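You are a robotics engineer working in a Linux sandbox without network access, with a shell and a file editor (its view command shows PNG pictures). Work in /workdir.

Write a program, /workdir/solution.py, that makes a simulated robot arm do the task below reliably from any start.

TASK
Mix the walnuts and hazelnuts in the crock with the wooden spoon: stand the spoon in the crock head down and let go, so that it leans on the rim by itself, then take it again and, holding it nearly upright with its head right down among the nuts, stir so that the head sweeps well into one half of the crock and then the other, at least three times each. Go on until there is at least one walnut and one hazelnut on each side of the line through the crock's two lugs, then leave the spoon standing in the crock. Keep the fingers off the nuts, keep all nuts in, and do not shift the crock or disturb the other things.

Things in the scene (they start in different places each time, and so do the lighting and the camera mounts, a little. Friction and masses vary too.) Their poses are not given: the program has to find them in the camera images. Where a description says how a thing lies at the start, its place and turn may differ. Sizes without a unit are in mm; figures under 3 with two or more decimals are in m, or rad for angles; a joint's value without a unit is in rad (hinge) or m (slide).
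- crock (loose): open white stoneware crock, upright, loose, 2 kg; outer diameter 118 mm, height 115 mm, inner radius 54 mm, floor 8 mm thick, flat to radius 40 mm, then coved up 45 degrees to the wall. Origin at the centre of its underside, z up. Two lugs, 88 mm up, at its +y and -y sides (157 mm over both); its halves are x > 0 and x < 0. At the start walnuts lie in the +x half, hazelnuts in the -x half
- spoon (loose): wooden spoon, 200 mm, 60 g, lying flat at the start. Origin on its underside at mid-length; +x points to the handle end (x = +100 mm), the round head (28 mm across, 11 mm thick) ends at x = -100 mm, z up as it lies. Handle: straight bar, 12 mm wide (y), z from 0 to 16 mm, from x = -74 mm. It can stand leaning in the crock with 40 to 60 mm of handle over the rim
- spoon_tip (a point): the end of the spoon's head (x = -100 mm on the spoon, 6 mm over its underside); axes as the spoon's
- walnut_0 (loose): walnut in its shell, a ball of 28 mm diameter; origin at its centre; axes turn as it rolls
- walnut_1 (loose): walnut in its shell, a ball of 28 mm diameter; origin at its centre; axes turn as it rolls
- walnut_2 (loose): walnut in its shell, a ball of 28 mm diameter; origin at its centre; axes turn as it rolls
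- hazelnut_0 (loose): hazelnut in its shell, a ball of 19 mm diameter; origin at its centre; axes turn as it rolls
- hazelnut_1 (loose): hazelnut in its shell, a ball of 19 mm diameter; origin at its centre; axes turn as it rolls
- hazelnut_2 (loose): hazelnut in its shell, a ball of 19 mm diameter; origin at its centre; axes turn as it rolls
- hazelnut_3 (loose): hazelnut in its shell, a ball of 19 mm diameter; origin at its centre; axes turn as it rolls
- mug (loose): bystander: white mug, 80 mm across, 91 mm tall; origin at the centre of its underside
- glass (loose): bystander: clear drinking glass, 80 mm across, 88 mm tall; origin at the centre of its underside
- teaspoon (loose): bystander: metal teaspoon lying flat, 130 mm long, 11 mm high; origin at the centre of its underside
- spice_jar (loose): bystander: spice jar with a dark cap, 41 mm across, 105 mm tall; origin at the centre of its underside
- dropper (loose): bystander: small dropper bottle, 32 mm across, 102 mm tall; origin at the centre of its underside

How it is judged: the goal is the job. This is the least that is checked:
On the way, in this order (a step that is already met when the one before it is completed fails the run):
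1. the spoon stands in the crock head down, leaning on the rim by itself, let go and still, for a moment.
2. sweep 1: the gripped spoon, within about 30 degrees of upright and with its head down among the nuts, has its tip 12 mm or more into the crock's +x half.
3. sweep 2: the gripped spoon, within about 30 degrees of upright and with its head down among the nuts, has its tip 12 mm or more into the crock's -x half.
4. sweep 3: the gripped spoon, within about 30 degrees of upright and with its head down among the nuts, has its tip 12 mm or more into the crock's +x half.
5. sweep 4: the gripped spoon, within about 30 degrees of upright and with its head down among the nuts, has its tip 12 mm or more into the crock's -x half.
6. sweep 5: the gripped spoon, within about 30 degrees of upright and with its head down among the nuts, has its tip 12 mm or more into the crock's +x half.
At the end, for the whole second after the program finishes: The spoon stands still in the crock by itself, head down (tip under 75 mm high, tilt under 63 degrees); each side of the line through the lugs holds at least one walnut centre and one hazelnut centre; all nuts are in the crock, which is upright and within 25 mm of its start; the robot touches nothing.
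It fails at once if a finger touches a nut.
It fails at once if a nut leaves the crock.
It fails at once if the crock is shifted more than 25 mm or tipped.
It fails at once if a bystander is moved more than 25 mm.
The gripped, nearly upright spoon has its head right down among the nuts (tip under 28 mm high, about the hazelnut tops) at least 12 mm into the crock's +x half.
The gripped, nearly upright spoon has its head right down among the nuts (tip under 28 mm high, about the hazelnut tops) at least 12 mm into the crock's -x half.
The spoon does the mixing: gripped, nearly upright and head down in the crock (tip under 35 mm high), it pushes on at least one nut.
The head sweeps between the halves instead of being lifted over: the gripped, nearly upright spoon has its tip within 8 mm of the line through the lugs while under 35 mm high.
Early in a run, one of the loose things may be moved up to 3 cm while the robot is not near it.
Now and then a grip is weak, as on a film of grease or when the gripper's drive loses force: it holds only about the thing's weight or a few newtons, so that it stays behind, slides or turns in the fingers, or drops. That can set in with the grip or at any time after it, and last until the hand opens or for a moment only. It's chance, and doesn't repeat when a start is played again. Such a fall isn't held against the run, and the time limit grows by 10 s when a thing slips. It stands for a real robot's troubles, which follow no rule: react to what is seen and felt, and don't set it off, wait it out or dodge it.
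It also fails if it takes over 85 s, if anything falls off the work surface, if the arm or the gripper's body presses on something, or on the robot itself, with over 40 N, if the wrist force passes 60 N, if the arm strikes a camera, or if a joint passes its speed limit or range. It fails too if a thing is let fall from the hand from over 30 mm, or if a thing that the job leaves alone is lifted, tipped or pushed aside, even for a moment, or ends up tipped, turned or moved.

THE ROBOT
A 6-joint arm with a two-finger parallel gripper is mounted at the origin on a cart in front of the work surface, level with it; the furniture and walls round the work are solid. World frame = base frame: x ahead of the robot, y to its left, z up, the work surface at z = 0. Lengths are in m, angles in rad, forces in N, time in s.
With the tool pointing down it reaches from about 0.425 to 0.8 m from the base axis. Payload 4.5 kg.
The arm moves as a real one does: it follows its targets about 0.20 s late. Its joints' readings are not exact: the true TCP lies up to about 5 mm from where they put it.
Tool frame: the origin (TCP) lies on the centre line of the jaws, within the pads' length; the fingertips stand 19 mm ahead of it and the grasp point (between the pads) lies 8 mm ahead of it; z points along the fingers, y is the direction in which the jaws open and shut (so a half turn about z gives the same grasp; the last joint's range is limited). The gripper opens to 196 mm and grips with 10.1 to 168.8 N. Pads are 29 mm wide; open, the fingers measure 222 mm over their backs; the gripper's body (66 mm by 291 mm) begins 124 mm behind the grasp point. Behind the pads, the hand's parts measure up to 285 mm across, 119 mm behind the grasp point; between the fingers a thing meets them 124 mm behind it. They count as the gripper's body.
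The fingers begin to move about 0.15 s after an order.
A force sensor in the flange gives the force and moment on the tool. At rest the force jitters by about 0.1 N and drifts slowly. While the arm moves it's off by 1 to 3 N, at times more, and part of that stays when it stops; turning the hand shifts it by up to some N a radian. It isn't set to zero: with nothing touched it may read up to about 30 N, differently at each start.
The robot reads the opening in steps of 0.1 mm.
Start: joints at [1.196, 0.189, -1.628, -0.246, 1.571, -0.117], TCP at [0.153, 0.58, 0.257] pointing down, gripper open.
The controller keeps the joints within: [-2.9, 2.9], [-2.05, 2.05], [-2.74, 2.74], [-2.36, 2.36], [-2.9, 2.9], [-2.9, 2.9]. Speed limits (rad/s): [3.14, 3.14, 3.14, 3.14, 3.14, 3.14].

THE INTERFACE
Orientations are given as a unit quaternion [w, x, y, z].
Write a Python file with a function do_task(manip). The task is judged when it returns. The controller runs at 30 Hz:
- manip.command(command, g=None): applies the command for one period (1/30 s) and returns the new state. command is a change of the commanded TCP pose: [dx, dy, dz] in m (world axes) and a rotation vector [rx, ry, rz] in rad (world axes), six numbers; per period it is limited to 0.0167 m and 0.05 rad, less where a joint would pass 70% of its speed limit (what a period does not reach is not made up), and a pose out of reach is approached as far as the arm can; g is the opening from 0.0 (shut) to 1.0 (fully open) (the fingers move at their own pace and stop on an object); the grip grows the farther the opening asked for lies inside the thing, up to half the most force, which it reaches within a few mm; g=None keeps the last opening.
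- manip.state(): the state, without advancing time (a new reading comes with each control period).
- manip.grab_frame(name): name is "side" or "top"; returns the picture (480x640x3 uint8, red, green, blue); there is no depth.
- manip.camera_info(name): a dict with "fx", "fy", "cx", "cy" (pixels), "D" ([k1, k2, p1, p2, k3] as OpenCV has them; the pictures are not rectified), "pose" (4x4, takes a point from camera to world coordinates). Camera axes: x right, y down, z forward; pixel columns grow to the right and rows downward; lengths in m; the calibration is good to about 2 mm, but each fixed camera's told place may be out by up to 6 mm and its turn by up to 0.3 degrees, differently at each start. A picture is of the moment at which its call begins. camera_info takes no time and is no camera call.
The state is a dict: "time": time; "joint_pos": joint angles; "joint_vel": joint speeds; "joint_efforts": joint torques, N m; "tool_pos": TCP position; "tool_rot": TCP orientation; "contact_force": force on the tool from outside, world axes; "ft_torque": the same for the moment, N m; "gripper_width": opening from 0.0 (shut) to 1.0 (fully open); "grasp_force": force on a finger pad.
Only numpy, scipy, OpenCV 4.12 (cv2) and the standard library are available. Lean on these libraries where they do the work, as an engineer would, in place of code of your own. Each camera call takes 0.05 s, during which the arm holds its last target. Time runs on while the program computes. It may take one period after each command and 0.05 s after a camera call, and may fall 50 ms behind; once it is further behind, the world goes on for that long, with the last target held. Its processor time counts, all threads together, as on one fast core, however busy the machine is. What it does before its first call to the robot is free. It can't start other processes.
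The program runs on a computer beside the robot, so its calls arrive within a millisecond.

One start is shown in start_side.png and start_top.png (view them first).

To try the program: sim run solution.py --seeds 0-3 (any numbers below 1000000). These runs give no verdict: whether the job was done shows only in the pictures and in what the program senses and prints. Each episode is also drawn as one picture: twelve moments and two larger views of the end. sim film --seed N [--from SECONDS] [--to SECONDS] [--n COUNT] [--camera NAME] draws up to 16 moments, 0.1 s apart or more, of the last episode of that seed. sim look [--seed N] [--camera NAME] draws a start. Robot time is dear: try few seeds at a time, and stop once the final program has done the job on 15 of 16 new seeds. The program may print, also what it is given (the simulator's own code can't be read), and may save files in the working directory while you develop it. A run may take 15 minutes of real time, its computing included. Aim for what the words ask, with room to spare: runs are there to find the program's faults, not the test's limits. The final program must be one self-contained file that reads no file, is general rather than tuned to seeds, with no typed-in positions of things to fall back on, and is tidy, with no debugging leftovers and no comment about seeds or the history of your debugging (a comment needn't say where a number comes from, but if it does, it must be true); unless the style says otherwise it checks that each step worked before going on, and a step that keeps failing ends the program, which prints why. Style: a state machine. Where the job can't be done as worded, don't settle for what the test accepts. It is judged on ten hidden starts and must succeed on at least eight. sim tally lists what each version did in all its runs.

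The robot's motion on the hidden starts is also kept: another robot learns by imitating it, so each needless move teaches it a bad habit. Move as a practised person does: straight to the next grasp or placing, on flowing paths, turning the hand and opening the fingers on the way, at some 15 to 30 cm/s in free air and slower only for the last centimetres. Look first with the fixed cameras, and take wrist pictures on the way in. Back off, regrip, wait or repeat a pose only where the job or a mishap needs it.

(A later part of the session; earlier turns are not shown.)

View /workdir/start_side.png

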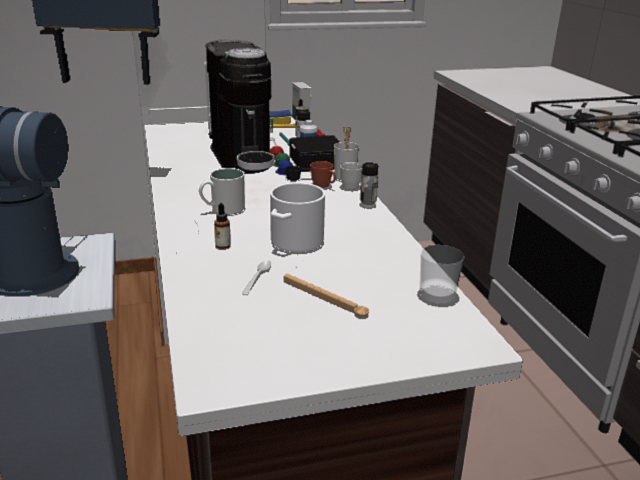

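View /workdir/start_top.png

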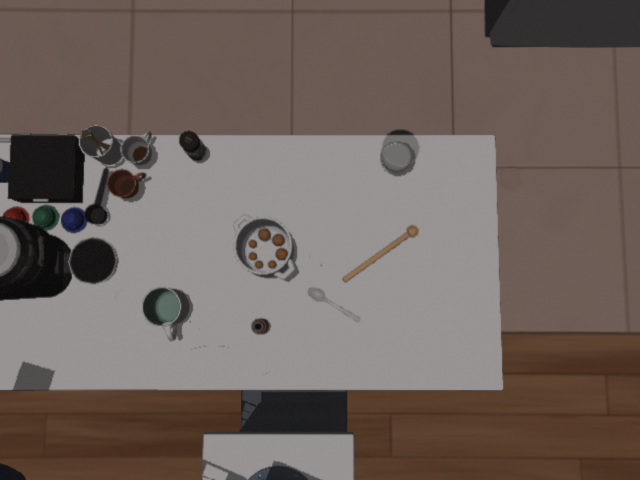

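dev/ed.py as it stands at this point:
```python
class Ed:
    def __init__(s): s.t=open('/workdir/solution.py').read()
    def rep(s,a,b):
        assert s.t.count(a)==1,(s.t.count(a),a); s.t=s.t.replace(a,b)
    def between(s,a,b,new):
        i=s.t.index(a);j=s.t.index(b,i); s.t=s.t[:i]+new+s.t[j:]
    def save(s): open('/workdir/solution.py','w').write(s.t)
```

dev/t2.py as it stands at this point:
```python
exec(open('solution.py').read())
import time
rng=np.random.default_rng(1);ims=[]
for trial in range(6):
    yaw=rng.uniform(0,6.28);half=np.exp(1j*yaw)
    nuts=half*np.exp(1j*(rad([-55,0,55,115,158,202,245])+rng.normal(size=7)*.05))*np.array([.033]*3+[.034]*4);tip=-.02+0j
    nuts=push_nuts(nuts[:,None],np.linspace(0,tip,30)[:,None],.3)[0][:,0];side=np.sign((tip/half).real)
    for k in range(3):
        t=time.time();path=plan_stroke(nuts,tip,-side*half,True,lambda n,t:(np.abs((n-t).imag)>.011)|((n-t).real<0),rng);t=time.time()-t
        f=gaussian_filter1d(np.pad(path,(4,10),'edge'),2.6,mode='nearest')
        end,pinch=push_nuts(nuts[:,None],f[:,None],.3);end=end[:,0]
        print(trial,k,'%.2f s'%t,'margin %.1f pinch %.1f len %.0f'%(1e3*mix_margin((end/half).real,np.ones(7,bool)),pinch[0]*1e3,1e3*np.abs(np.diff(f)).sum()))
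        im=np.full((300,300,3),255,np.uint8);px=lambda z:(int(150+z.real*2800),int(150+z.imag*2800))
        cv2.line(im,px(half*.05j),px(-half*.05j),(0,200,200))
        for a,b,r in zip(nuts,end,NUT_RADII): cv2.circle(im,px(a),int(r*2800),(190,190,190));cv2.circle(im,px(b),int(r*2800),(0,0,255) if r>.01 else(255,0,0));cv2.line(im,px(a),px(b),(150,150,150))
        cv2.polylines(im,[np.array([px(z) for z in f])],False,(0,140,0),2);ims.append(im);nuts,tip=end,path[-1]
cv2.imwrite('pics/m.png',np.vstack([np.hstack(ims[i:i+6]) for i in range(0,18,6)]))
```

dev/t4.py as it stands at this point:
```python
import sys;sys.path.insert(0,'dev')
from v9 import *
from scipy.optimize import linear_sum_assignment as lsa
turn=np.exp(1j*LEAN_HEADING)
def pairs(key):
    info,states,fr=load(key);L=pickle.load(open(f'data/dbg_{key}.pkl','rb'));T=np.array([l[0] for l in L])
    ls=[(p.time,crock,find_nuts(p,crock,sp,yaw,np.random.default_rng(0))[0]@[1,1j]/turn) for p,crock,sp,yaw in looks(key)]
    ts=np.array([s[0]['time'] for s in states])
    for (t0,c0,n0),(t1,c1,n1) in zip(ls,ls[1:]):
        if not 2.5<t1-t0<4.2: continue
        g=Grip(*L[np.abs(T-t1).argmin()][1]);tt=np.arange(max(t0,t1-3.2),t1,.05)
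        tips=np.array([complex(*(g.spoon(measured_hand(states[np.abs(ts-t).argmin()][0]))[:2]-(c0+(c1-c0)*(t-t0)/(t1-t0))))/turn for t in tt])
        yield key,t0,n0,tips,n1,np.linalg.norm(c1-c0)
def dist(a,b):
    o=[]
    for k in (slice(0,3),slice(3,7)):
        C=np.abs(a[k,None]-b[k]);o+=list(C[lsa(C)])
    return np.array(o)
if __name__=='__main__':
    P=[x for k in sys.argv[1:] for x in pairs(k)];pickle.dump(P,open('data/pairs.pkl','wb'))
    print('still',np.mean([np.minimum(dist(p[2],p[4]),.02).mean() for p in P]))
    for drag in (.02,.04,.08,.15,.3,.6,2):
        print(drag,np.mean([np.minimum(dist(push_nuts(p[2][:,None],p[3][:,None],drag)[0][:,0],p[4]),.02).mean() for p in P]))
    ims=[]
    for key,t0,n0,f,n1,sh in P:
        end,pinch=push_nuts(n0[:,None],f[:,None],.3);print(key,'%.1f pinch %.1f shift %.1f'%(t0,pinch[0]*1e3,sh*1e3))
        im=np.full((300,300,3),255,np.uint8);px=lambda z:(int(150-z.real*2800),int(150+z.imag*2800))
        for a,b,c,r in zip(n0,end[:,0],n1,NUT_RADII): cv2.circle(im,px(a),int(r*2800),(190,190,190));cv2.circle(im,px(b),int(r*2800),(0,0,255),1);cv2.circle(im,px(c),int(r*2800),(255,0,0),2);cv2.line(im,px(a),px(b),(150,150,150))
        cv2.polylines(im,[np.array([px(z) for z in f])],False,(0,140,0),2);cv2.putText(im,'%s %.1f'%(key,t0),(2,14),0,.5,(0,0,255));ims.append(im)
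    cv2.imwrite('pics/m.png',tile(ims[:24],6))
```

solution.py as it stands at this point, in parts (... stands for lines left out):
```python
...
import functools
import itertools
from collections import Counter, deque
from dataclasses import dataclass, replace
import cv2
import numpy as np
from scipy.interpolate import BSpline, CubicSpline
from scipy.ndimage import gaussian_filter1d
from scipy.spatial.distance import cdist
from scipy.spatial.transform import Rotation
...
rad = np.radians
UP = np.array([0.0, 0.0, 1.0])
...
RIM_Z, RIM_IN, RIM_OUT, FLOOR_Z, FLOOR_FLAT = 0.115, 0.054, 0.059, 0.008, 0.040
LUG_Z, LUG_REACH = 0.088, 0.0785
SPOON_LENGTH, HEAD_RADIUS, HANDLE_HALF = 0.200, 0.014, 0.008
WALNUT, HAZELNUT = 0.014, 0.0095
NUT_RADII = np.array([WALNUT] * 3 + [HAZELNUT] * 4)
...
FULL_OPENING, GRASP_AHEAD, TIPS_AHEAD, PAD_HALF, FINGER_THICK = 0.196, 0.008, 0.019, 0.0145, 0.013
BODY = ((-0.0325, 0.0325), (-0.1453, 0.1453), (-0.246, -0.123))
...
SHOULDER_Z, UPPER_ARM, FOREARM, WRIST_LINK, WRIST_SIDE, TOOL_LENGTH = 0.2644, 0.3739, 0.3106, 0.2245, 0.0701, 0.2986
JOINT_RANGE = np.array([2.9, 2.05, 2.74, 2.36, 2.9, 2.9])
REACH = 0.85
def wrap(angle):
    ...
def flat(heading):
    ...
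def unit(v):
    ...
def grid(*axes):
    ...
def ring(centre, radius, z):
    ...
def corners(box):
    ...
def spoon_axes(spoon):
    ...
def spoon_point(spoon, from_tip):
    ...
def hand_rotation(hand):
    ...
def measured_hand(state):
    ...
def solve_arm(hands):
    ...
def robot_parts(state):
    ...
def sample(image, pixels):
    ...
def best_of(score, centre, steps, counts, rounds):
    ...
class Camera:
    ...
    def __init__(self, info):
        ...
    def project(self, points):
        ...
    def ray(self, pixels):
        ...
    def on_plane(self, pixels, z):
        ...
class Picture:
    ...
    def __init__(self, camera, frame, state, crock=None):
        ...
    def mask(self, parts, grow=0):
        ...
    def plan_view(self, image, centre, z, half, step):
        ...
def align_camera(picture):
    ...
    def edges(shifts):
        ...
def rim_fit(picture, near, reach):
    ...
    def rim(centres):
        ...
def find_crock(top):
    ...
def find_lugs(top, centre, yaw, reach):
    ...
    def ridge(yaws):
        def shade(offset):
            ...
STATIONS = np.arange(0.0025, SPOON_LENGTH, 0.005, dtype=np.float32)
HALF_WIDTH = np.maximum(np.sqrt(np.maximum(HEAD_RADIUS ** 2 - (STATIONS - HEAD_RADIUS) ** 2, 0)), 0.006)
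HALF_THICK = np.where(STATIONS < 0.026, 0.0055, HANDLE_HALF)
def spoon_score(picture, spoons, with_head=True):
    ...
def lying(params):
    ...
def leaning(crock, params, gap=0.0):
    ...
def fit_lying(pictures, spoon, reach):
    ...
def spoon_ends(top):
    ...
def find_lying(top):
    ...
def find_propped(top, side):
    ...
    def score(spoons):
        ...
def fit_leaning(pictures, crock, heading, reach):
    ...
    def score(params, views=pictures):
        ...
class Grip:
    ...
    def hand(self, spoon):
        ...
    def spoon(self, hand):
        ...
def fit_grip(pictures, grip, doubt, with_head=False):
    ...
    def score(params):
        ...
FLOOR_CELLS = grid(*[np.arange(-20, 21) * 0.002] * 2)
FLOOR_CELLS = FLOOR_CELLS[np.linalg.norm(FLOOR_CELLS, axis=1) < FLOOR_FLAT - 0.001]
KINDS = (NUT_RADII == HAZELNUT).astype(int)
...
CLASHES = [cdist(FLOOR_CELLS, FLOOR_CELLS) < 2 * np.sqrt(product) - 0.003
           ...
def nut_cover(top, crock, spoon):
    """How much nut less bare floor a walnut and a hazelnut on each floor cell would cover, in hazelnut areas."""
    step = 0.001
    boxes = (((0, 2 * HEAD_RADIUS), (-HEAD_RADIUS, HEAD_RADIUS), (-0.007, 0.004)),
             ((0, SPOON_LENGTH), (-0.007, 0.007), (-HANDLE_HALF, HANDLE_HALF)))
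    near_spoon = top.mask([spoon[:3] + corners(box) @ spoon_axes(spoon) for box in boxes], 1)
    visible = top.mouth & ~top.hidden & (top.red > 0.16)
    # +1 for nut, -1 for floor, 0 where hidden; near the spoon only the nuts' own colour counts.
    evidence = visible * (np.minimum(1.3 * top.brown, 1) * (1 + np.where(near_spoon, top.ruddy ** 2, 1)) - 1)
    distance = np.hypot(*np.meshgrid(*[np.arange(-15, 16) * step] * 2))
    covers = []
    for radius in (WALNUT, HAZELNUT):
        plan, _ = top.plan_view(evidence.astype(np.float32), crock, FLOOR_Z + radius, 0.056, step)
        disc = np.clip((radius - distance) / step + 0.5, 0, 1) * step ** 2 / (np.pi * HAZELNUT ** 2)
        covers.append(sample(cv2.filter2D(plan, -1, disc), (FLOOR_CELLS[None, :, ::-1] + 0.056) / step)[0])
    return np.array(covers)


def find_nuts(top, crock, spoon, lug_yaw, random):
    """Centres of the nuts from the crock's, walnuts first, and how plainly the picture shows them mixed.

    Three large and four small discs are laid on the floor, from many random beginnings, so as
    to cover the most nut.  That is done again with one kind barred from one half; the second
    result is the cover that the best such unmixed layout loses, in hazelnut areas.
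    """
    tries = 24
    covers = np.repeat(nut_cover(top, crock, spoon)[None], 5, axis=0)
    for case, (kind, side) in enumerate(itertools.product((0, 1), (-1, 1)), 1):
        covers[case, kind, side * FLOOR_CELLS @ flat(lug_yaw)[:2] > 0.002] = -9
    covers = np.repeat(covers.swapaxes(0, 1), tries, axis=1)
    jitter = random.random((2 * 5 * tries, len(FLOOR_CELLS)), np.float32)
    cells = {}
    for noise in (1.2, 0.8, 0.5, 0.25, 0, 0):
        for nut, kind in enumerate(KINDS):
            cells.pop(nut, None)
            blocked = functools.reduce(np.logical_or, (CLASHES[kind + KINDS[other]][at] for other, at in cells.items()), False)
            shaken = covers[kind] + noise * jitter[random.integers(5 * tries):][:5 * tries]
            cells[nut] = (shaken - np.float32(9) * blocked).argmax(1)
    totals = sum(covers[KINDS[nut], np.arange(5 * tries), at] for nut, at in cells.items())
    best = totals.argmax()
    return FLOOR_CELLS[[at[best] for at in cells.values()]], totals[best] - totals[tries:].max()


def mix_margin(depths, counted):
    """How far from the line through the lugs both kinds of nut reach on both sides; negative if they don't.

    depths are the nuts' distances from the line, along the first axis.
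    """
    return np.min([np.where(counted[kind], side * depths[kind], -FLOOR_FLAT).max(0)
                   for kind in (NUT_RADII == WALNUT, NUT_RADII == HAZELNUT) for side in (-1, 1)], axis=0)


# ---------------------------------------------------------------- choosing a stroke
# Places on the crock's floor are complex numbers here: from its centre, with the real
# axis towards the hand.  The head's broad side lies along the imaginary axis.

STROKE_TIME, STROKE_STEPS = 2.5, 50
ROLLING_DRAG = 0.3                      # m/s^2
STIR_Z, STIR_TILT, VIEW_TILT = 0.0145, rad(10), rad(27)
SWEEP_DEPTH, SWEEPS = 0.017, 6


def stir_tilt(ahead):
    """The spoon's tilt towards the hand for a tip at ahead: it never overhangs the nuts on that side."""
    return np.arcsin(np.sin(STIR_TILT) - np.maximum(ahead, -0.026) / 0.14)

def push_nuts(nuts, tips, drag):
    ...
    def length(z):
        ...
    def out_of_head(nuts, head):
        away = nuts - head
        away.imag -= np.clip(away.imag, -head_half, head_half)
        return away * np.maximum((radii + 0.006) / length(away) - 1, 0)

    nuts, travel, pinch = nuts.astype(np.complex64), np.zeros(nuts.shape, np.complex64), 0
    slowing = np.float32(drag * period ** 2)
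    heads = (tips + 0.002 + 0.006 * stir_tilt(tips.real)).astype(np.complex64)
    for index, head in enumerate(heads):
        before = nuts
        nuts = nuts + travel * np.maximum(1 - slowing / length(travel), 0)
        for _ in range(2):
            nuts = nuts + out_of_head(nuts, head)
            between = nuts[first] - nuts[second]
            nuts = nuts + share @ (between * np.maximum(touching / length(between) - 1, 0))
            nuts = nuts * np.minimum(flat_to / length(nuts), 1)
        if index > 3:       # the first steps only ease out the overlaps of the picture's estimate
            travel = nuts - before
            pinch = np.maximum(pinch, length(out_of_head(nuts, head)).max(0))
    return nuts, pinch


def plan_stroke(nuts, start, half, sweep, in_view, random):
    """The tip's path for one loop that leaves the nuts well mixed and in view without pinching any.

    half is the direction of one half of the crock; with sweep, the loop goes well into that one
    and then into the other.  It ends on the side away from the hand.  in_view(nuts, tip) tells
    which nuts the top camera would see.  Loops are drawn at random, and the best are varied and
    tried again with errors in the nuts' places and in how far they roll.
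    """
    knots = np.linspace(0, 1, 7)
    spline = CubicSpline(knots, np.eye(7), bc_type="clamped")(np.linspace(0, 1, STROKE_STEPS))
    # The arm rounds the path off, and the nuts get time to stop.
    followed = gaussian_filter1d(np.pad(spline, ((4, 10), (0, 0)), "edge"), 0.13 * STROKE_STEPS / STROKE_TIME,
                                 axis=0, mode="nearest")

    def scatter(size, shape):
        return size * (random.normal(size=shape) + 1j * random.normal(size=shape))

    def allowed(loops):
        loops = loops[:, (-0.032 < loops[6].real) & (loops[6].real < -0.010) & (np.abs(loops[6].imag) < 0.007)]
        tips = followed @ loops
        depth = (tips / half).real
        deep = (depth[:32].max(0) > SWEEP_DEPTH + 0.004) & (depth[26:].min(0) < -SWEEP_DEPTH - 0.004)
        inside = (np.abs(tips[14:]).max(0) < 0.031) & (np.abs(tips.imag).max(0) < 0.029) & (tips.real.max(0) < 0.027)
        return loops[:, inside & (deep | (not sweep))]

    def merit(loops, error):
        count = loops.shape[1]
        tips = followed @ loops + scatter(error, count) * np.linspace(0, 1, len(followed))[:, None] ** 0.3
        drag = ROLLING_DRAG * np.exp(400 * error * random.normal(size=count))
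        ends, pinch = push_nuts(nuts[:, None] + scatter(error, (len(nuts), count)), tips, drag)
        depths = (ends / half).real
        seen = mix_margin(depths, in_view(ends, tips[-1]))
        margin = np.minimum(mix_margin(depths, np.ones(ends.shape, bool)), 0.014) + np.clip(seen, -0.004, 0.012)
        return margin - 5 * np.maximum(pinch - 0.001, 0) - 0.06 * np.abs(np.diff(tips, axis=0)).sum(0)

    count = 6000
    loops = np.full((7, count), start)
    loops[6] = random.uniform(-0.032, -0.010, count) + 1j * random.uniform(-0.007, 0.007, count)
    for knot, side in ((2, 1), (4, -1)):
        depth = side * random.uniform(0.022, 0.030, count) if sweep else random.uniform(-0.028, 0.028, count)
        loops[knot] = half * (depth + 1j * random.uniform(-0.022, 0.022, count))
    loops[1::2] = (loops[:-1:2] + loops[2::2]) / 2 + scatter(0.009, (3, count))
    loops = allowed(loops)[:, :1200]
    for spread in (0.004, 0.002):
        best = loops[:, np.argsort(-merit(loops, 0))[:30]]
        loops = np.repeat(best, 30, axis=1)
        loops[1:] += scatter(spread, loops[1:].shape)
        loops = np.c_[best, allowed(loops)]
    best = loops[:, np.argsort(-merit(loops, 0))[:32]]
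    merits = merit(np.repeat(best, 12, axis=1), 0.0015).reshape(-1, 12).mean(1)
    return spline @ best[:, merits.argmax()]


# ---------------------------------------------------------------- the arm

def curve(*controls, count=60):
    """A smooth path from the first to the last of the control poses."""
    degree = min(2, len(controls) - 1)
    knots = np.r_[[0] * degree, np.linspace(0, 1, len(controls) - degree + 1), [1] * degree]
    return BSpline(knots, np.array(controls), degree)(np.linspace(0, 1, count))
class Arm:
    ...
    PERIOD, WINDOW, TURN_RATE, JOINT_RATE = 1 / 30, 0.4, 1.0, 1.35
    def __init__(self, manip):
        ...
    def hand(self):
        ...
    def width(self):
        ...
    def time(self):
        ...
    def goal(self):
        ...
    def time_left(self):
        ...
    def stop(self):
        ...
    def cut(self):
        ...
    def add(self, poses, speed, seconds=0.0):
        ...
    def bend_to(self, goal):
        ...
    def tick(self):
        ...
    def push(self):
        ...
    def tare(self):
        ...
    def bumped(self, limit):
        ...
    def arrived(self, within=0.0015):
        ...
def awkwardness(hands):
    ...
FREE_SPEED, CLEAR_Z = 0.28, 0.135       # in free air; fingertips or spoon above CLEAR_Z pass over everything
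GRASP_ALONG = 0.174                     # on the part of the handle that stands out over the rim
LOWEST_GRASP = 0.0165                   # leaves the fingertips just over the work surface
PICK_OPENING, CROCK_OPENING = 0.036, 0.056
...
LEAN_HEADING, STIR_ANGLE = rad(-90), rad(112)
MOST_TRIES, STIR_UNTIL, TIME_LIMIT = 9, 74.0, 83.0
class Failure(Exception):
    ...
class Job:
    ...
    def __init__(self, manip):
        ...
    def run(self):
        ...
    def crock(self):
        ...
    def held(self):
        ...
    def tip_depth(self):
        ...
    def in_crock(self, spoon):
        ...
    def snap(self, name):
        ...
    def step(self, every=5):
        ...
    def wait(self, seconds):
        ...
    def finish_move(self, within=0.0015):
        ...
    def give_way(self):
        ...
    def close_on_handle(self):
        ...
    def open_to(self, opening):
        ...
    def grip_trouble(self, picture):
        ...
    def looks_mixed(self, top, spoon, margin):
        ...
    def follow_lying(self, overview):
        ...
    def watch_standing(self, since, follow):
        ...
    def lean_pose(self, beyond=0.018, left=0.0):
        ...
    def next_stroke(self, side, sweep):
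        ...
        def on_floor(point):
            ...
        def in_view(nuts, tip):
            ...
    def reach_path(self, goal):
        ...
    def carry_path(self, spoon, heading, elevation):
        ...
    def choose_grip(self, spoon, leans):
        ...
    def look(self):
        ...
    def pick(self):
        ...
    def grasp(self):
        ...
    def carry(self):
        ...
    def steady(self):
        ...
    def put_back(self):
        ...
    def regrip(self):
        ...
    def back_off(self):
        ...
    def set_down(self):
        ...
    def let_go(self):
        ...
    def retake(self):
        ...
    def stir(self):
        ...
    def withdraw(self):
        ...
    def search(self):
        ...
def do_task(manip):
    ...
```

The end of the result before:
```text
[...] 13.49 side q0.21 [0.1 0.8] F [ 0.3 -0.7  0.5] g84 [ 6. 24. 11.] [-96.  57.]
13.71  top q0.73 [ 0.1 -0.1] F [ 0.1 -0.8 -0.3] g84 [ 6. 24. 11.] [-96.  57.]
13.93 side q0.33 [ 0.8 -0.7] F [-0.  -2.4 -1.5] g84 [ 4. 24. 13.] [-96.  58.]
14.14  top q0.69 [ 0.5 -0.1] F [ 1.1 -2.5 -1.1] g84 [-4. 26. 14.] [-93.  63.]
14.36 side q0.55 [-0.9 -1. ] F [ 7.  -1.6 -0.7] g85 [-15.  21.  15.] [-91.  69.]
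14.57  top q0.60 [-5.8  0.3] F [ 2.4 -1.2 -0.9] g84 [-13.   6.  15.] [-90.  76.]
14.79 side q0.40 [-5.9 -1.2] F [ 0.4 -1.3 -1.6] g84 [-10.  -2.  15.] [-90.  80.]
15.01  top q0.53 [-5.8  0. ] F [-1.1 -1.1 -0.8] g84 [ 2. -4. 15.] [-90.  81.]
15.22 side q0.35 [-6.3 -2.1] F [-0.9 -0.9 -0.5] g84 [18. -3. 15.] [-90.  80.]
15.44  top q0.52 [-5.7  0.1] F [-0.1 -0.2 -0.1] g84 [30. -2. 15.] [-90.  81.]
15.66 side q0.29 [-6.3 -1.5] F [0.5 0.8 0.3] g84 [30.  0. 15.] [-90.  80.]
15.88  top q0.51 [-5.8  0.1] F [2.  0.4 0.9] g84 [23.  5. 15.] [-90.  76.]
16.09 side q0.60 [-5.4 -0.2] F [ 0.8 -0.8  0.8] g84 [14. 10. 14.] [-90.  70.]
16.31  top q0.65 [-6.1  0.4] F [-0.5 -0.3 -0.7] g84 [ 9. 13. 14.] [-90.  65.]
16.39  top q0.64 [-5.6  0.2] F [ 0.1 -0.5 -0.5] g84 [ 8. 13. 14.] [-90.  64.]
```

```bash
cd /workdir && cat > dev/e2.py <<'E'
from ed import Ed
e=Ed()
e.rep('''    tries = 24
''','''    tries = 48
''')
e.rep('''    jitter = random.random((2 * 5 * tries, len(FLOOR_CELLS)), np.float32)
    cells = {}
    for noise in (1.2, 0.8, 0.5, 0.25, 0, 0):
''','''    jitter = -np.log(random.standard_exponential((2 * 5 * tries, len(FLOOR_CELLS)), np.float32) + 1e-9)
    cells = {}
    for noise in (0.3, 0.24, 0.17, 0.1, 0.05, 0, 0):
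''')
e.rep('''            nuts = nuts * np.minimum(flat_to / length(nuts), 1)
''','''            outward = nuts / length(nuts)
            into_cove = np.maximum(length(nuts) - flat_to, 0)
            slide = ((nuts - settled) / outward).imag
            nuts = nuts - outward * (into_cove + 1j * np.clip(slide, -COVE_FRICTION * into_cove, COVE_FRICTION * into_cove))
''')
e.rep('''        for _ in range(2):
            nuts = nuts + out_of_head''','''        for _ in range(2):
            settled = nuts
            nuts = nuts + out_of_head''')
e.rep('''ROLLING_DRAG = 0.3                      # m/s^2
''','''ROLLING_DRAG = 0.3                      # m/s^2
COVE_FRICTION = 0.8
''')
e.save()
E
cd dev; python3 e2.py; cd ..
sed -i 's/(c0+(c1-c0)\*(t-t0)\/(t1-t0))/c0/' dev/t4.py
cat >> dev/t4.py <<'E'
    S=np.array([p[5] for p in P]);rng=np.random.default_rng(0)
    for COVE_FRICTION in (0,.3,.5,.7,1.,1.5):
      for drag in (.15,.4,1.5):
        R=[push_nuts(p[2][:,None]+.001*(rng.normal(size=(7,20))+1j*rng.normal(size=(7,20))),p[3][:,None]+.001*(rng.normal(size=20)+1j*rng.normal(size=20)),drag) for p in P]
        pin=np.array([r[1].mean() for r in R])
        print(COVE_FRICTION,drag,'err %.2f'%(1e3*np.mean([np.minimum(dist(r[0][:,i],p[4]),.02).mean() for r,p in zip(R,P) for i in range(20)])),'corr %.2f'%np.corrcoef(np.minimum(pin,.008),S)[0,1],np.round(pin[S>.002]*1e3,1),np.sort(np.round(pin[S<=.002]*1e3,1))[-10:])
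    print(S[S>.002]*1e3)
E
python3 dev/t4.py 8350 9959 7256 7360 | tail -19
```

```text
0 0.15 err 7.14 corr 0.56 [15.9  7.   7.9  9.9 10.6 10.8 10.7] [ 5.4  6.2  6.9  8.5  8.7  9.1  9.9 10.9 11.8 13.3]
0 0.4 err 7.15 corr 0.55 [15.7  7.   8.2 10.4 12.2 10.5 11.5] [ 5.3  5.7  7.8  8.7  8.7  9.4 10.3 11.2 11.3 14.4]
0 1.5 err 7.23 corr 0.55 [15.8  6.5  7.6  9.7 12.6 10.4 11.2] [ 5.4  6.1  6.6  8.4  8.4 10.  10.5 10.9 12.1 13.7]
0.3 0.15 err 7.03 corr 0.55 [15.6  7.2  7.8 10.1 10.5 10.3  9.9] [ 5.3  5.8  7.6  8.6  9.   9.2 10.6 10.9 11.3 14. ]
0.3 0.4 err 7.17 corr 0.56 [16.3  7.1  8.2 10.2 11.8 10.5 11.1] [ 5.2  6.3  6.6  8.5  9.   9.5 10.3 11.2 11.7 13.1]
0.3 1.5 err 7.28 corr 0.56 [15.1  7.   8.  10.1 12.7 10.9 11.9] [ 5.5  5.7  6.8  8.1  8.6  9.8 10.5 10.6 12.3 14.5]
0.5 0.15 err 7.05 corr 0.56 [15.3  7.1  8.  10.3 10.6 10.6 10.9] [ 5.2  5.9  7.3  8.5  8.9  9.1 10.3 10.7 11.4 13.7]
0.5 0.4 err 7.12 corr 0.55 [15.7  7.4  7.8  9.7 12.2 10.5 10.8] [ 5.7  5.9  7.2  8.5  8.7  9.4 10.5 10.8 11.7 14.2]
0.5 1.5 err 7.22 corr 0.55 [15.6  6.9  7.8 10.  12.7 10.  11.5] [ 5.1  5.9  6.9  8.3  8.4  9.7 10.5 11.  11.9 14. ]
0.7 0.15 err 7.03 corr 0.56 [15.8  7.1  7.9  9.9 10.6 10.6 10.2] [ 5.6  5.7  7.2  8.4  8.5  9.  10.3 11.3 11.4 13.6]
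0.7 0.4 err 7.14 corr 0.55 [15.2  7.   7.8 10.4 12.  10.9 11. ] [ 5.1  5.8  7.2  8.4  8.4  9.3 10.5 11.1 11.7 13.2]
0.7 1.5 err 7.25 corr 0.55 [15.3  6.9  8.2  9.7 12.4 10.6 11.9] [ 5.1  5.8  7.1  8.3  9.1 10.1 10.4 10.9 11.9 13.7]
1.0 0.15 err 7.00 corr 0.56 [15.2  7.1  8.3  9.9 10.3 10.5 10.3] [ 5.3  5.9  7.1  8.5  8.7  9.  10.4 11.1 11.5 13.9]
1.0 0.4 err 7.13 corr 0.55 [16.4  6.7  8.4 10.3 11.6 10.3 10.8] [ 5.2  6.   7.5  8.3  8.9  9.4 10.6 11.5 12.2 14.5]
1.0 1.5 err 7.28 corr 0.56 [15.5  6.9  8.1  9.7 12.4 10.4 11.7] [ 5.2  5.8  6.6  8.4  8.7  9.6 10.4 10.9 11.6 14. ]
1.5 0.15 err 7.05 corr 0.56 [15.1  7.1  7.8 10.  10.5 10.6 10.4] [ 5.4  5.5  7.1  8.6  8.9  9.1 10.4 10.7 11.7 13.7]
1.5 0.4 err 7.13 corr 0.56 [15.2  6.9  8.   9.6 12.  10.4 11. ] [ 5.2  5.7  7.2  8.3  9.1  9.5 10.7 11.1 11.6 13.9]
1.5 1.5 err 7.25 corr 0.55 [15.6  7.1  8.4 10.  12.2 10.8 11.7] [ 5.3  5.7  7.4  8.5  9.   9.6 10.6 11.  11.4 13.9]
[2.7951 2.5    5.0061 8.1395 6.3295 5.     4.0698]
```

```bash
cd /workdir && grep -n "tips=np" dev/t4.py; python3 dev/t4.py 8350 9959 7256 7360 | head -46; sed -n '/^def push_nuts/,/return nuts, pinch/p' solution.py
```

```text
12:        tips=np.array([complex(*(g.spoon(measured_hand(states[np.abs(ts-t).argmin()][0]))[:2]-c0))/turn for t in tt])
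still 0.007082262675096926
0.02 0.007243949291153722
0.04 0.007133538452793048
0.08 0.006991422492166529
0.15 0.0067494099927738966
0.3 0.006928114197702752
0.6 0.00710429961999122
2 0.007142419302523797
8350 13.7 pinch 16.8 shift 2.8
8350 17.6 pinch 11.2 shift 0.2
8350 20.6 pinch 7.3 shift 0.4
8350 23.6 pinch 0.0 shift 0.4
8350 26.6 pinch 6.8 shift 2.5
8350 29.6 pinch 0.0 shift 0.2
8350 32.6 pinch 0.0 shift 0.3
8350 35.7 pinch 0.0 shift 0.4
8350 38.6 pinch 0.0 shift 0.3
8350 41.6 pinch 0.0 shift 0.0
8350 44.6 pinch 0.0 shift 0.3
9959 13.6 pinch 7.9 shift 5.0
9959 17.2 pinch 3.6 shift 0.7
9959 20.2 pinch 14.2 shift 0.6
9959 23.3 pinch 8.4 shift 1.0
9959 26.2 pinch 8.3 shift 0.2
9959 29.3 pinch 1.0 shift 0.4
9959 32.2 pinch 0.0 shift 0.2
9959 35.3 pinch 0.0 shift 0.2
9959 38.3 pinch 0.0 shift 0.0
7256 12.3 pinch 10.1 shift 8.1
7256 15.9 pinch 11.8 shift 1.9
7256 18.9 pinch 3.5 shift 0.8
7256 22.0 pinch 3.8 shift 0.6
7256 24.9 pinch 5.1 shift 0.8
7256 27.9 pinch 0.5 shift 0.4
7256 31.0 pinch 0.0 shift 0.5
7256 33.9 pinch 0.2 shift 0.7
7256 36.9 pinch 0.0 shift 0.6
7256 39.9 pinch 0.0 shift 0.4
7256 42.9 pinch 0.0 shift 0.2
7360 12.8 pinch 12.0 shift 6.3
7360 16.4 pinch 8.7 shift 1.3
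7360 19.3 pinch 10.5 shift 5.0
7360 22.3 pinch 5.4 shift 0.4
7360 34.7 pinch 11.1 shift 0.4
7360 38.5 pinch 10.3 shift 4.1
7360 42.3 pinch 5.4 shift 0.4
def push_nuts(nuts, tips, drag):
    """Roll the nuts (7 x trials) on while the tip goes along tips (steps x trials).

    Returns where they stop, and the deepest that one was pinched between the head and the cove.
    """
    period = STROKE_TIME / STROKE_STEPS
    radii = NUT_RADII[:, None].astype(np.float32)
    first, second = np.triu_indices(len(radii), 1)
    touching = 2 * np.sqrt(radii[first] * radii[second])
    share = np.zeros((len(radii), len(first)), np.complex64)
    share[first, np.arange(len(first))] = (radii[second] ** 3 / (radii[first] ** 3 + radii[second] ** 3))[:, 0]
    share[second, np.arange(len(first))] = share.sum(0) - 1
    flat_to = FLOOR_FLAT - radii * np.float32(np.tan(rad(22.5)))
    head_half = np.where(radii == np.float32(WALNUT), np.float32(0.008), np.float32(0.0065))

    def length(z):
        return np.sqrt(z.real ** 2 + z.imag ** 2) + np.float32(1e-6)

    def out_of_head(nuts, head):
        away = nuts - head
        away.imag -= np.clip(away.imag, -head_half, head_half)
        return away * np.maximum((radii + 0.006) / length(away) - 1, 0)

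    nuts, travel, pinch = nuts.astype(np.complex64), np.zeros(nuts.shape, np.complex64), 0
    slowing = np.float32(drag * period ** 2)
    heads = (tips + 0.002 + 0.006 * stir_tilt(tips.real)).astype(np.complex64)
    for index, head in enumerate(heads):
        before = nuts
        nuts = nuts + travel * np.maximum(1 - slowing / length(travel), 0)
        for _ in range(2):
            settled = nuts
            nuts = nuts + out_of_head(nuts, head)
            between = nuts[first] - nuts[second]
            nuts = nuts + share @ (between * np.maximum(touching / length(between) - 1, 0))
            outward = nuts / length(nuts)
            into_cove = np.maximum(length(nuts) - flat_to, 0)
            slide = ((nuts - settled) / outward).imag
            nuts = nuts - outward * (into_cove + 1j * np.clip(slide, -COVE_FRICTION * into_cove, COVE_FRICTION * into_cove))
        if index > 3:       # the first steps only ease out the overlaps of the picture's estimate
            travel = nuts - before
            pinch = np.maximum(pinch, length(out_of_head(nuts, head)).max(0))
    return nuts, pinch
```

```bash
cd /workdir && sed -i 's/      for drag in (.15,.4,1.5):/      push_nuts.__globals__["COVE_FRICTION"]=COVE_FRICTION\n      for drag in (.08,.2,.6,3):/; s/in (0,.3,.5,.7,1.,1.5)/in (0,.15,.3,.45,.6)/' dev/t4.py; python3 dev/t4.py 8350 9959 7256 7360 | tail -21
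```

```text
0 0.08 err 7.48 corr 0.74 [14.   2.2  6.8  5.1  6.1  5.2  6.7] [2.  2.  2.1 2.5 2.7 2.7 3.2 3.4 3.9 5.7]
0 0.2 err 6.69 corr 0.71 [13.7  2.9  5.9  6.9  3.5  5.2  6.2] [2.1 2.4 2.9 3.  3.1 3.1 3.1 3.3 4.  5.4]
0 0.6 err 6.98 corr 0.69 [13.7  4.3  5.4  6.2  5.9  6.3  6.3] [2.2 2.8 2.9 3.  3.1 3.4 4.4 5.3 5.5 5.8]
0 3 err 6.79 corr 0.66 [13.2  4.9  6.7  6.1  6.4  6.9  4.9] [2.4 2.8 2.8 3.2 3.7 3.7 4.1 6.  6.4 8.8]
0.15 0.08 err 7.37 corr 0.73 [13.5  4.1  7.   6.2  9.9  5.5  6.6] [2.6 3.2 3.3 3.3 3.4 3.4 3.8 5.1 5.2 6.5]
0.15 0.2 err 6.92 corr 0.68 [13.3  4.2  6.8  9.3  6.3  6.9  5.6] [2.6 2.9 3.1 3.7 3.8 4.  4.9 6.3 6.9 8.5]
0.15 0.6 err 6.92 corr 0.70 [13.4  5.5  6.6  8.2  9.1  7.9  6.6] [3.1 3.2 3.5 3.7 4.5 4.8 6.  6.5 6.7 7.7]
0.15 3 err 6.70 corr 0.69 [12.7  6.1  9.4 10.2 10.4  9.   6. ] [3.1 3.2 3.5 3.7 4.5 5.8 6.2 6.9 6.9 7.8]
0.3 0.08 err 7.00 corr 0.65 [13.8  5.4  8.5  8.8  9.   6.7  6.7] [3.3 3.6 4.2 4.7 5.3 5.4 7.3 7.4 7.5 9.4]
0.3 0.2 err 6.77 corr 0.65 [13.4  6.1  8.5 10.5 10.3  8.6  6.9] [3.6 3.9 4.2 4.7 5.6 6.7 6.8 7.5 7.7 8.2]
0.3 0.6 err 6.69 corr 0.63 [13.2  6.5  8.6 10.5  8.9 10.3  7.1] [3.7 3.9 4.7 4.8 5.6 7.4 7.4 8.  8.  8.4]
0.3 3 err 6.66 corr 0.62 [13.7  6.1  9.2 10.2  9.9 10.8  7. ] [3.6 4.1 4.6 5.  5.7 7.7 8.3 8.5 9.  9.4]
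0.45 0.08 err 6.96 corr 0.61 [14.1  6.3  8.3 10.1  9.3  9.   8.2] [ 4.1  4.4  5.2  5.6  7.8  8.2  8.4  8.5  9.9 10. ]
0.45 0.2 err 6.79 corr 0.59 [14.   6.5  8.4 10.4  9.8 10.6  7.8] [ 4.5  4.6  6.   6.6  8.2  8.3  8.7  8.9  9.8 10.4]
0.45 0.6 err 6.79 corr 0.61 [14.4  6.3  8.2  9.8  9.4 10.5  8. ] [4.3 4.6 5.4 5.7 6.8 8.1 8.4 8.7 9.4 9.9]
0.45 3 err 6.87 corr 0.59 [14.6  6.7  7.8 10.  10.  10.8  8.4] [4.4 5.  5.4 6.9 8.3 8.5 8.9 9.1 9.7 9.9]
0.6 0.08 err 7.12 corr 0.57 [14.8  6.9  8.2  9.8  9.4 10.4  9.6] [ 4.7  5.3  6.6  8.3  8.4  8.9  9.1 10.3 10.7 10.9]
0.6 0.2 err 6.96 corr 0.57 [15.   7.1  8.4 10.2  9.4 10.9  9.3] [ 5.   5.4  7.1  8.6  8.8  8.9  9.7  9.9 10.6 11. ]
0.6 0.6 err 7.03 corr 0.57 [15.7  7.1  7.8  9.8 10.7 10.8  9.4] [ 5.2  5.3  6.3  8.7  8.9  9.   9.6  9.8 10.7 10.9]
0.6 3 err 7.08 corr 0.57 [15.2  6.9  8.3  9.8 11.2 10.7  9.6] [ 5.2  5.7  6.5  8.5  8.8  9.5  9.5 10.8 11.1 11.4]
[2.7951 2.5    5.0061 8.1395 6.3295 5.     4.0698]
```

```bash
cd /workdir && cat > dev/e3.py <<'E'
from ed import Ed
e=Ed()
e.between('            outward = nuts / length(nuts)','        if index > 3','''            nuts = nuts * np.minimum(flat_to / length(nuts), 1)
''')
e.rep("            settled = nuts\n","")
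e.rep('''ROLLING_DRAG = 0.3                      # m/s^2
COVE_FRICTION = 0.8
STIR_Z, STIR_TILT, VIEW_TILT = 0.0145, rad(10), rad(27)
''','''ROLLING_DRAG = 0.2                      # m/s^2
STIR_Z, STIR_TILT = 0.0145, rad(10)
''')
e.between('    boxes = (((0, 2 * HEAD_RADIUS)',"    # +1 for nut",'''
    def spoon_mask(inset, grow):
        boxes = (((inset, 2 * HEAD_RADIUS - inset), (inset - HEAD_RADIUS, HEAD_RADIUS - inset), (-0.007, 0.004)),
                 ((inset, SPOON_LENGTH), (inset - 0.007, 0.007 - inset), (-HANDLE_HALF, HANDLE_HALF)))
        return top.mask([spoon[:3] + corners(box) @ spoon_axes(spoon) for box in boxes], grow)

    near_spoon = spoon_mask(0, 1)
    visible = top.mouth & ~top.hidden & ~spoon_mask(0.005, 0) & (top.red > 0.16)
''')
e.between('def mix_margin(','# ---------------------------------------------------------------- choosing','')
e.between('def plan_stroke(','# ---------------------------------------------------------------- the arm','''def mix_margins(depths, counted=True):
    """How far each kind of nut reaches into each half, from the nuts' distances from the line through the lugs."""
    return np.array([np.where(counted, side * depths, -FLOOR_FLAT)[KINDS == kind].max(0)
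                     for kind in (0, 1) for side in (-1, 1)])


def plan_stroke(nuts, start, half, mixed, in_view, random):
    """The tip's path for one loop that leaves the nuts well mixed and in view without pinching any.

    The loop goes well into the half of the crock that lies in the direction half, then into the
    other, and ends on the side away from the hand.  Unless the nuts are known to be mixed, it
    must move some.  in_view(nuts, tip) tells which the top camera would see.  Loops are drawn
    at random, and the best are varied and tried again with errors in the model.
    """
    knots = np.linspace(0, 1, 7)
    spline = CubicSpline(knots, np.eye(7), bc_type="clamped")(np.linspace(0, 1, STROKE_STEPS))
    # The arm rounds the path off, and the nuts get time to stop.
    followed = gaussian_filter1d(np.pad(spline, ((4, 10), (0, 0)), "edge"), 0.13 * STROKE_STEPS / STROKE_TIME,
                                 axis=0, mode="nearest")

    def scatter(size, shape):
        return size * (random.normal(size=shape) + 1j * random.normal(size=shape))

    def allowed(loops):
        loops = loops[:, (-0.023 < loops[6].real) & (loops[6].real < -0.010) & (np.abs(loops[6].imag) < 0.007)]
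        tips = followed @ loops
        depth = (tips / half).real
        deep = (depth[:32].max(0) > SWEEP_DEPTH + 0.004) & (depth[26:].min(0) < -SWEEP_DEPTH - 0.004)
        inside = (np.abs(tips[14:]).max(0) < 0.032) & (np.abs(tips.imag).max(0) < 0.029) & (tips.real.max(0) < 0.027)
        return loops[:, inside & deep]

    def merit(loops, error):
        count = loops.shape[1]
        tips = followed @ loops + scatter(error, count) * np.linspace(0, 1, len(followed))[:, None] ** 0.3
        drag = ROLLING_DRAG * np.exp(400 * error * random.normal(size=count))
        ends, pinch = push_nuts(nuts[:, None] + scatter(error, (len(nuts), count)), tips, drag)
        depths = (ends / half).real
        reached = np.minimum(mix_margins(depths), 0.014)
        seen = np.clip(mix_margins(depths, in_view(ends, tips[-1])).min(0), -0.004, 0.014)
        moved = 0 if mixed else np.minimum(np.abs(ends - nuts[:, None]).sum(0), 0.05)
        return (reached.mean(0) + 0.5 * reached.min(0) + seen + 0.2 * moved
                - 3 * np.maximum(pinch - 0.001, 0) - PW * np.maximum(pinch - 0.0025, 0)
                - 0.05 * np.abs(np.diff(tips, axis=0)).sum(0))

    count = 8000
    loops = np.full((7, count), start)
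    loops[6] = random.uniform(-0.023, -0.010, count) + 1j * random.uniform(-0.007, 0.007, count)
    for knot, side in ((2, 1), (4, -1)):
        loops[knot] = half * (side * random.uniform(0.022, 0.030, count) + 1j * random.uniform(-0.022, 0.022, count))
    loops[1::2] = (loops[:-1:2] + loops[2::2]) / 2 + scatter(0.009, (3, count))
    loops = allowed(loops)[:, :1200]
    for spread in (0.004, 0.002):
        best = loops[:, np.argsort(-merit(loops, 0))[:30]]
        loops = np.repeat(best, 30, axis=1)
        loops[1:] += scatter(spread, loops[1:].shape)
        loops = np.c_[best, allowed(loops)]
    best = loops[:, np.argsort(-merit(loops, 0))[:32]]
    merits = merit(np.repeat(best, 12, axis=1), 0.0015).reshape(-1, 12).mean(1)
    return spline @ best[:, merits.argmax()]

PW = 12

''')
e.save()
E
cd dev; python3 e3.py; cd ..; cat > dev/t2.py <<'E'
import sys
exec(open('solution.py').read())
import time
np.set_printoptions(precision=1,suppress=True,linewidth=170)
for a in sys.argv[1:]: exec(a)
out=[];P=[];T=[]
for trial in range(40):
    rng=np.random.default_rng(trial);sc=lambda s,n:s*(rng.normal(size=n)+1j*rng.normal(size=n))
    yaw=rng.uniform(0,6.28);half=np.exp(1j*yaw)
    nuts=half*np.exp(1j*(rad([-55,0,55,115,158,202,245])+rng.normal(size=7)*.05))*np.array([.032]*3+[.033]*4);tip=-.02+0j
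    nuts=push_nuts(nuts[:,None],np.linspace(0,tip,30)[:,None],.3)[0][:,0];side=np.sign((tip/half).real)
    mouth=sc(.008,1)[0];iv=lambda n,t:((np.abs((n-t).imag)>.011)|((n-t).real<0))&(np.abs(n-mouth)<.048);mixed=False;ps=[]
    for k in range(15):
        t=time.time();path=plan_stroke(nuts+sc(.001,7),tip,-side*half,mixed,iv,rng);T.append(time.time()-t)
        f=gaussian_filter1d(np.pad(path,(4,10),'edge'),2.6,mode='nearest')+sc(.0015,1)*np.linspace(0,1,64)**.3
        end,pinch=push_nuts(nuts[:,None],f[:,None],.2*np.exp(rng.normal()*.8));nuts,tip=end[:,0],path[-1];ps.append(pinch[0])
        mixed=mix_margins((nuts/half).real,iv(nuts,tip)).min()>.006
        if mixed and k>=2:break
    out.append(k+1);P.append(1e3*np.maximum(np.array(ps)-.003,0).sum())
print(sys.argv[1:],'loops',np.bincount(out),'mean %.2f'%np.mean(out),'excess pinch mean %.1f max %.1f'%(np.mean(P),max(P)),'t %.3f'%np.mean(T))
E
nproc; export OMP_NUM_THREADS=1 OPENBLAS_NUM_THREADS=1; for a in PW=0 PW=12 PW=30; do python3 dev/t2.py $a & done; wait
```

```text
4
['PW=0'] loops [ 0  0  0 35  3  1  0  0  0  0  0  0  0  0  0  1] mean 3.42 excess pinch mean 2.4 max 8.9 t 0.062
['PW=12'] loops [ 0  0  0 37  1  0  0  0  0  0  0  0  0  0  0  2] mean 3.62 excess pinch mean 0.8 max 7.7 t 0.062
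['PW=30'] loops [ 0  0  0 33  1  0  1  1  0  0  0  0  0  0  0  4] mean 4.40 excess pinch mean 1.1 max 7.4 t 0.062
```

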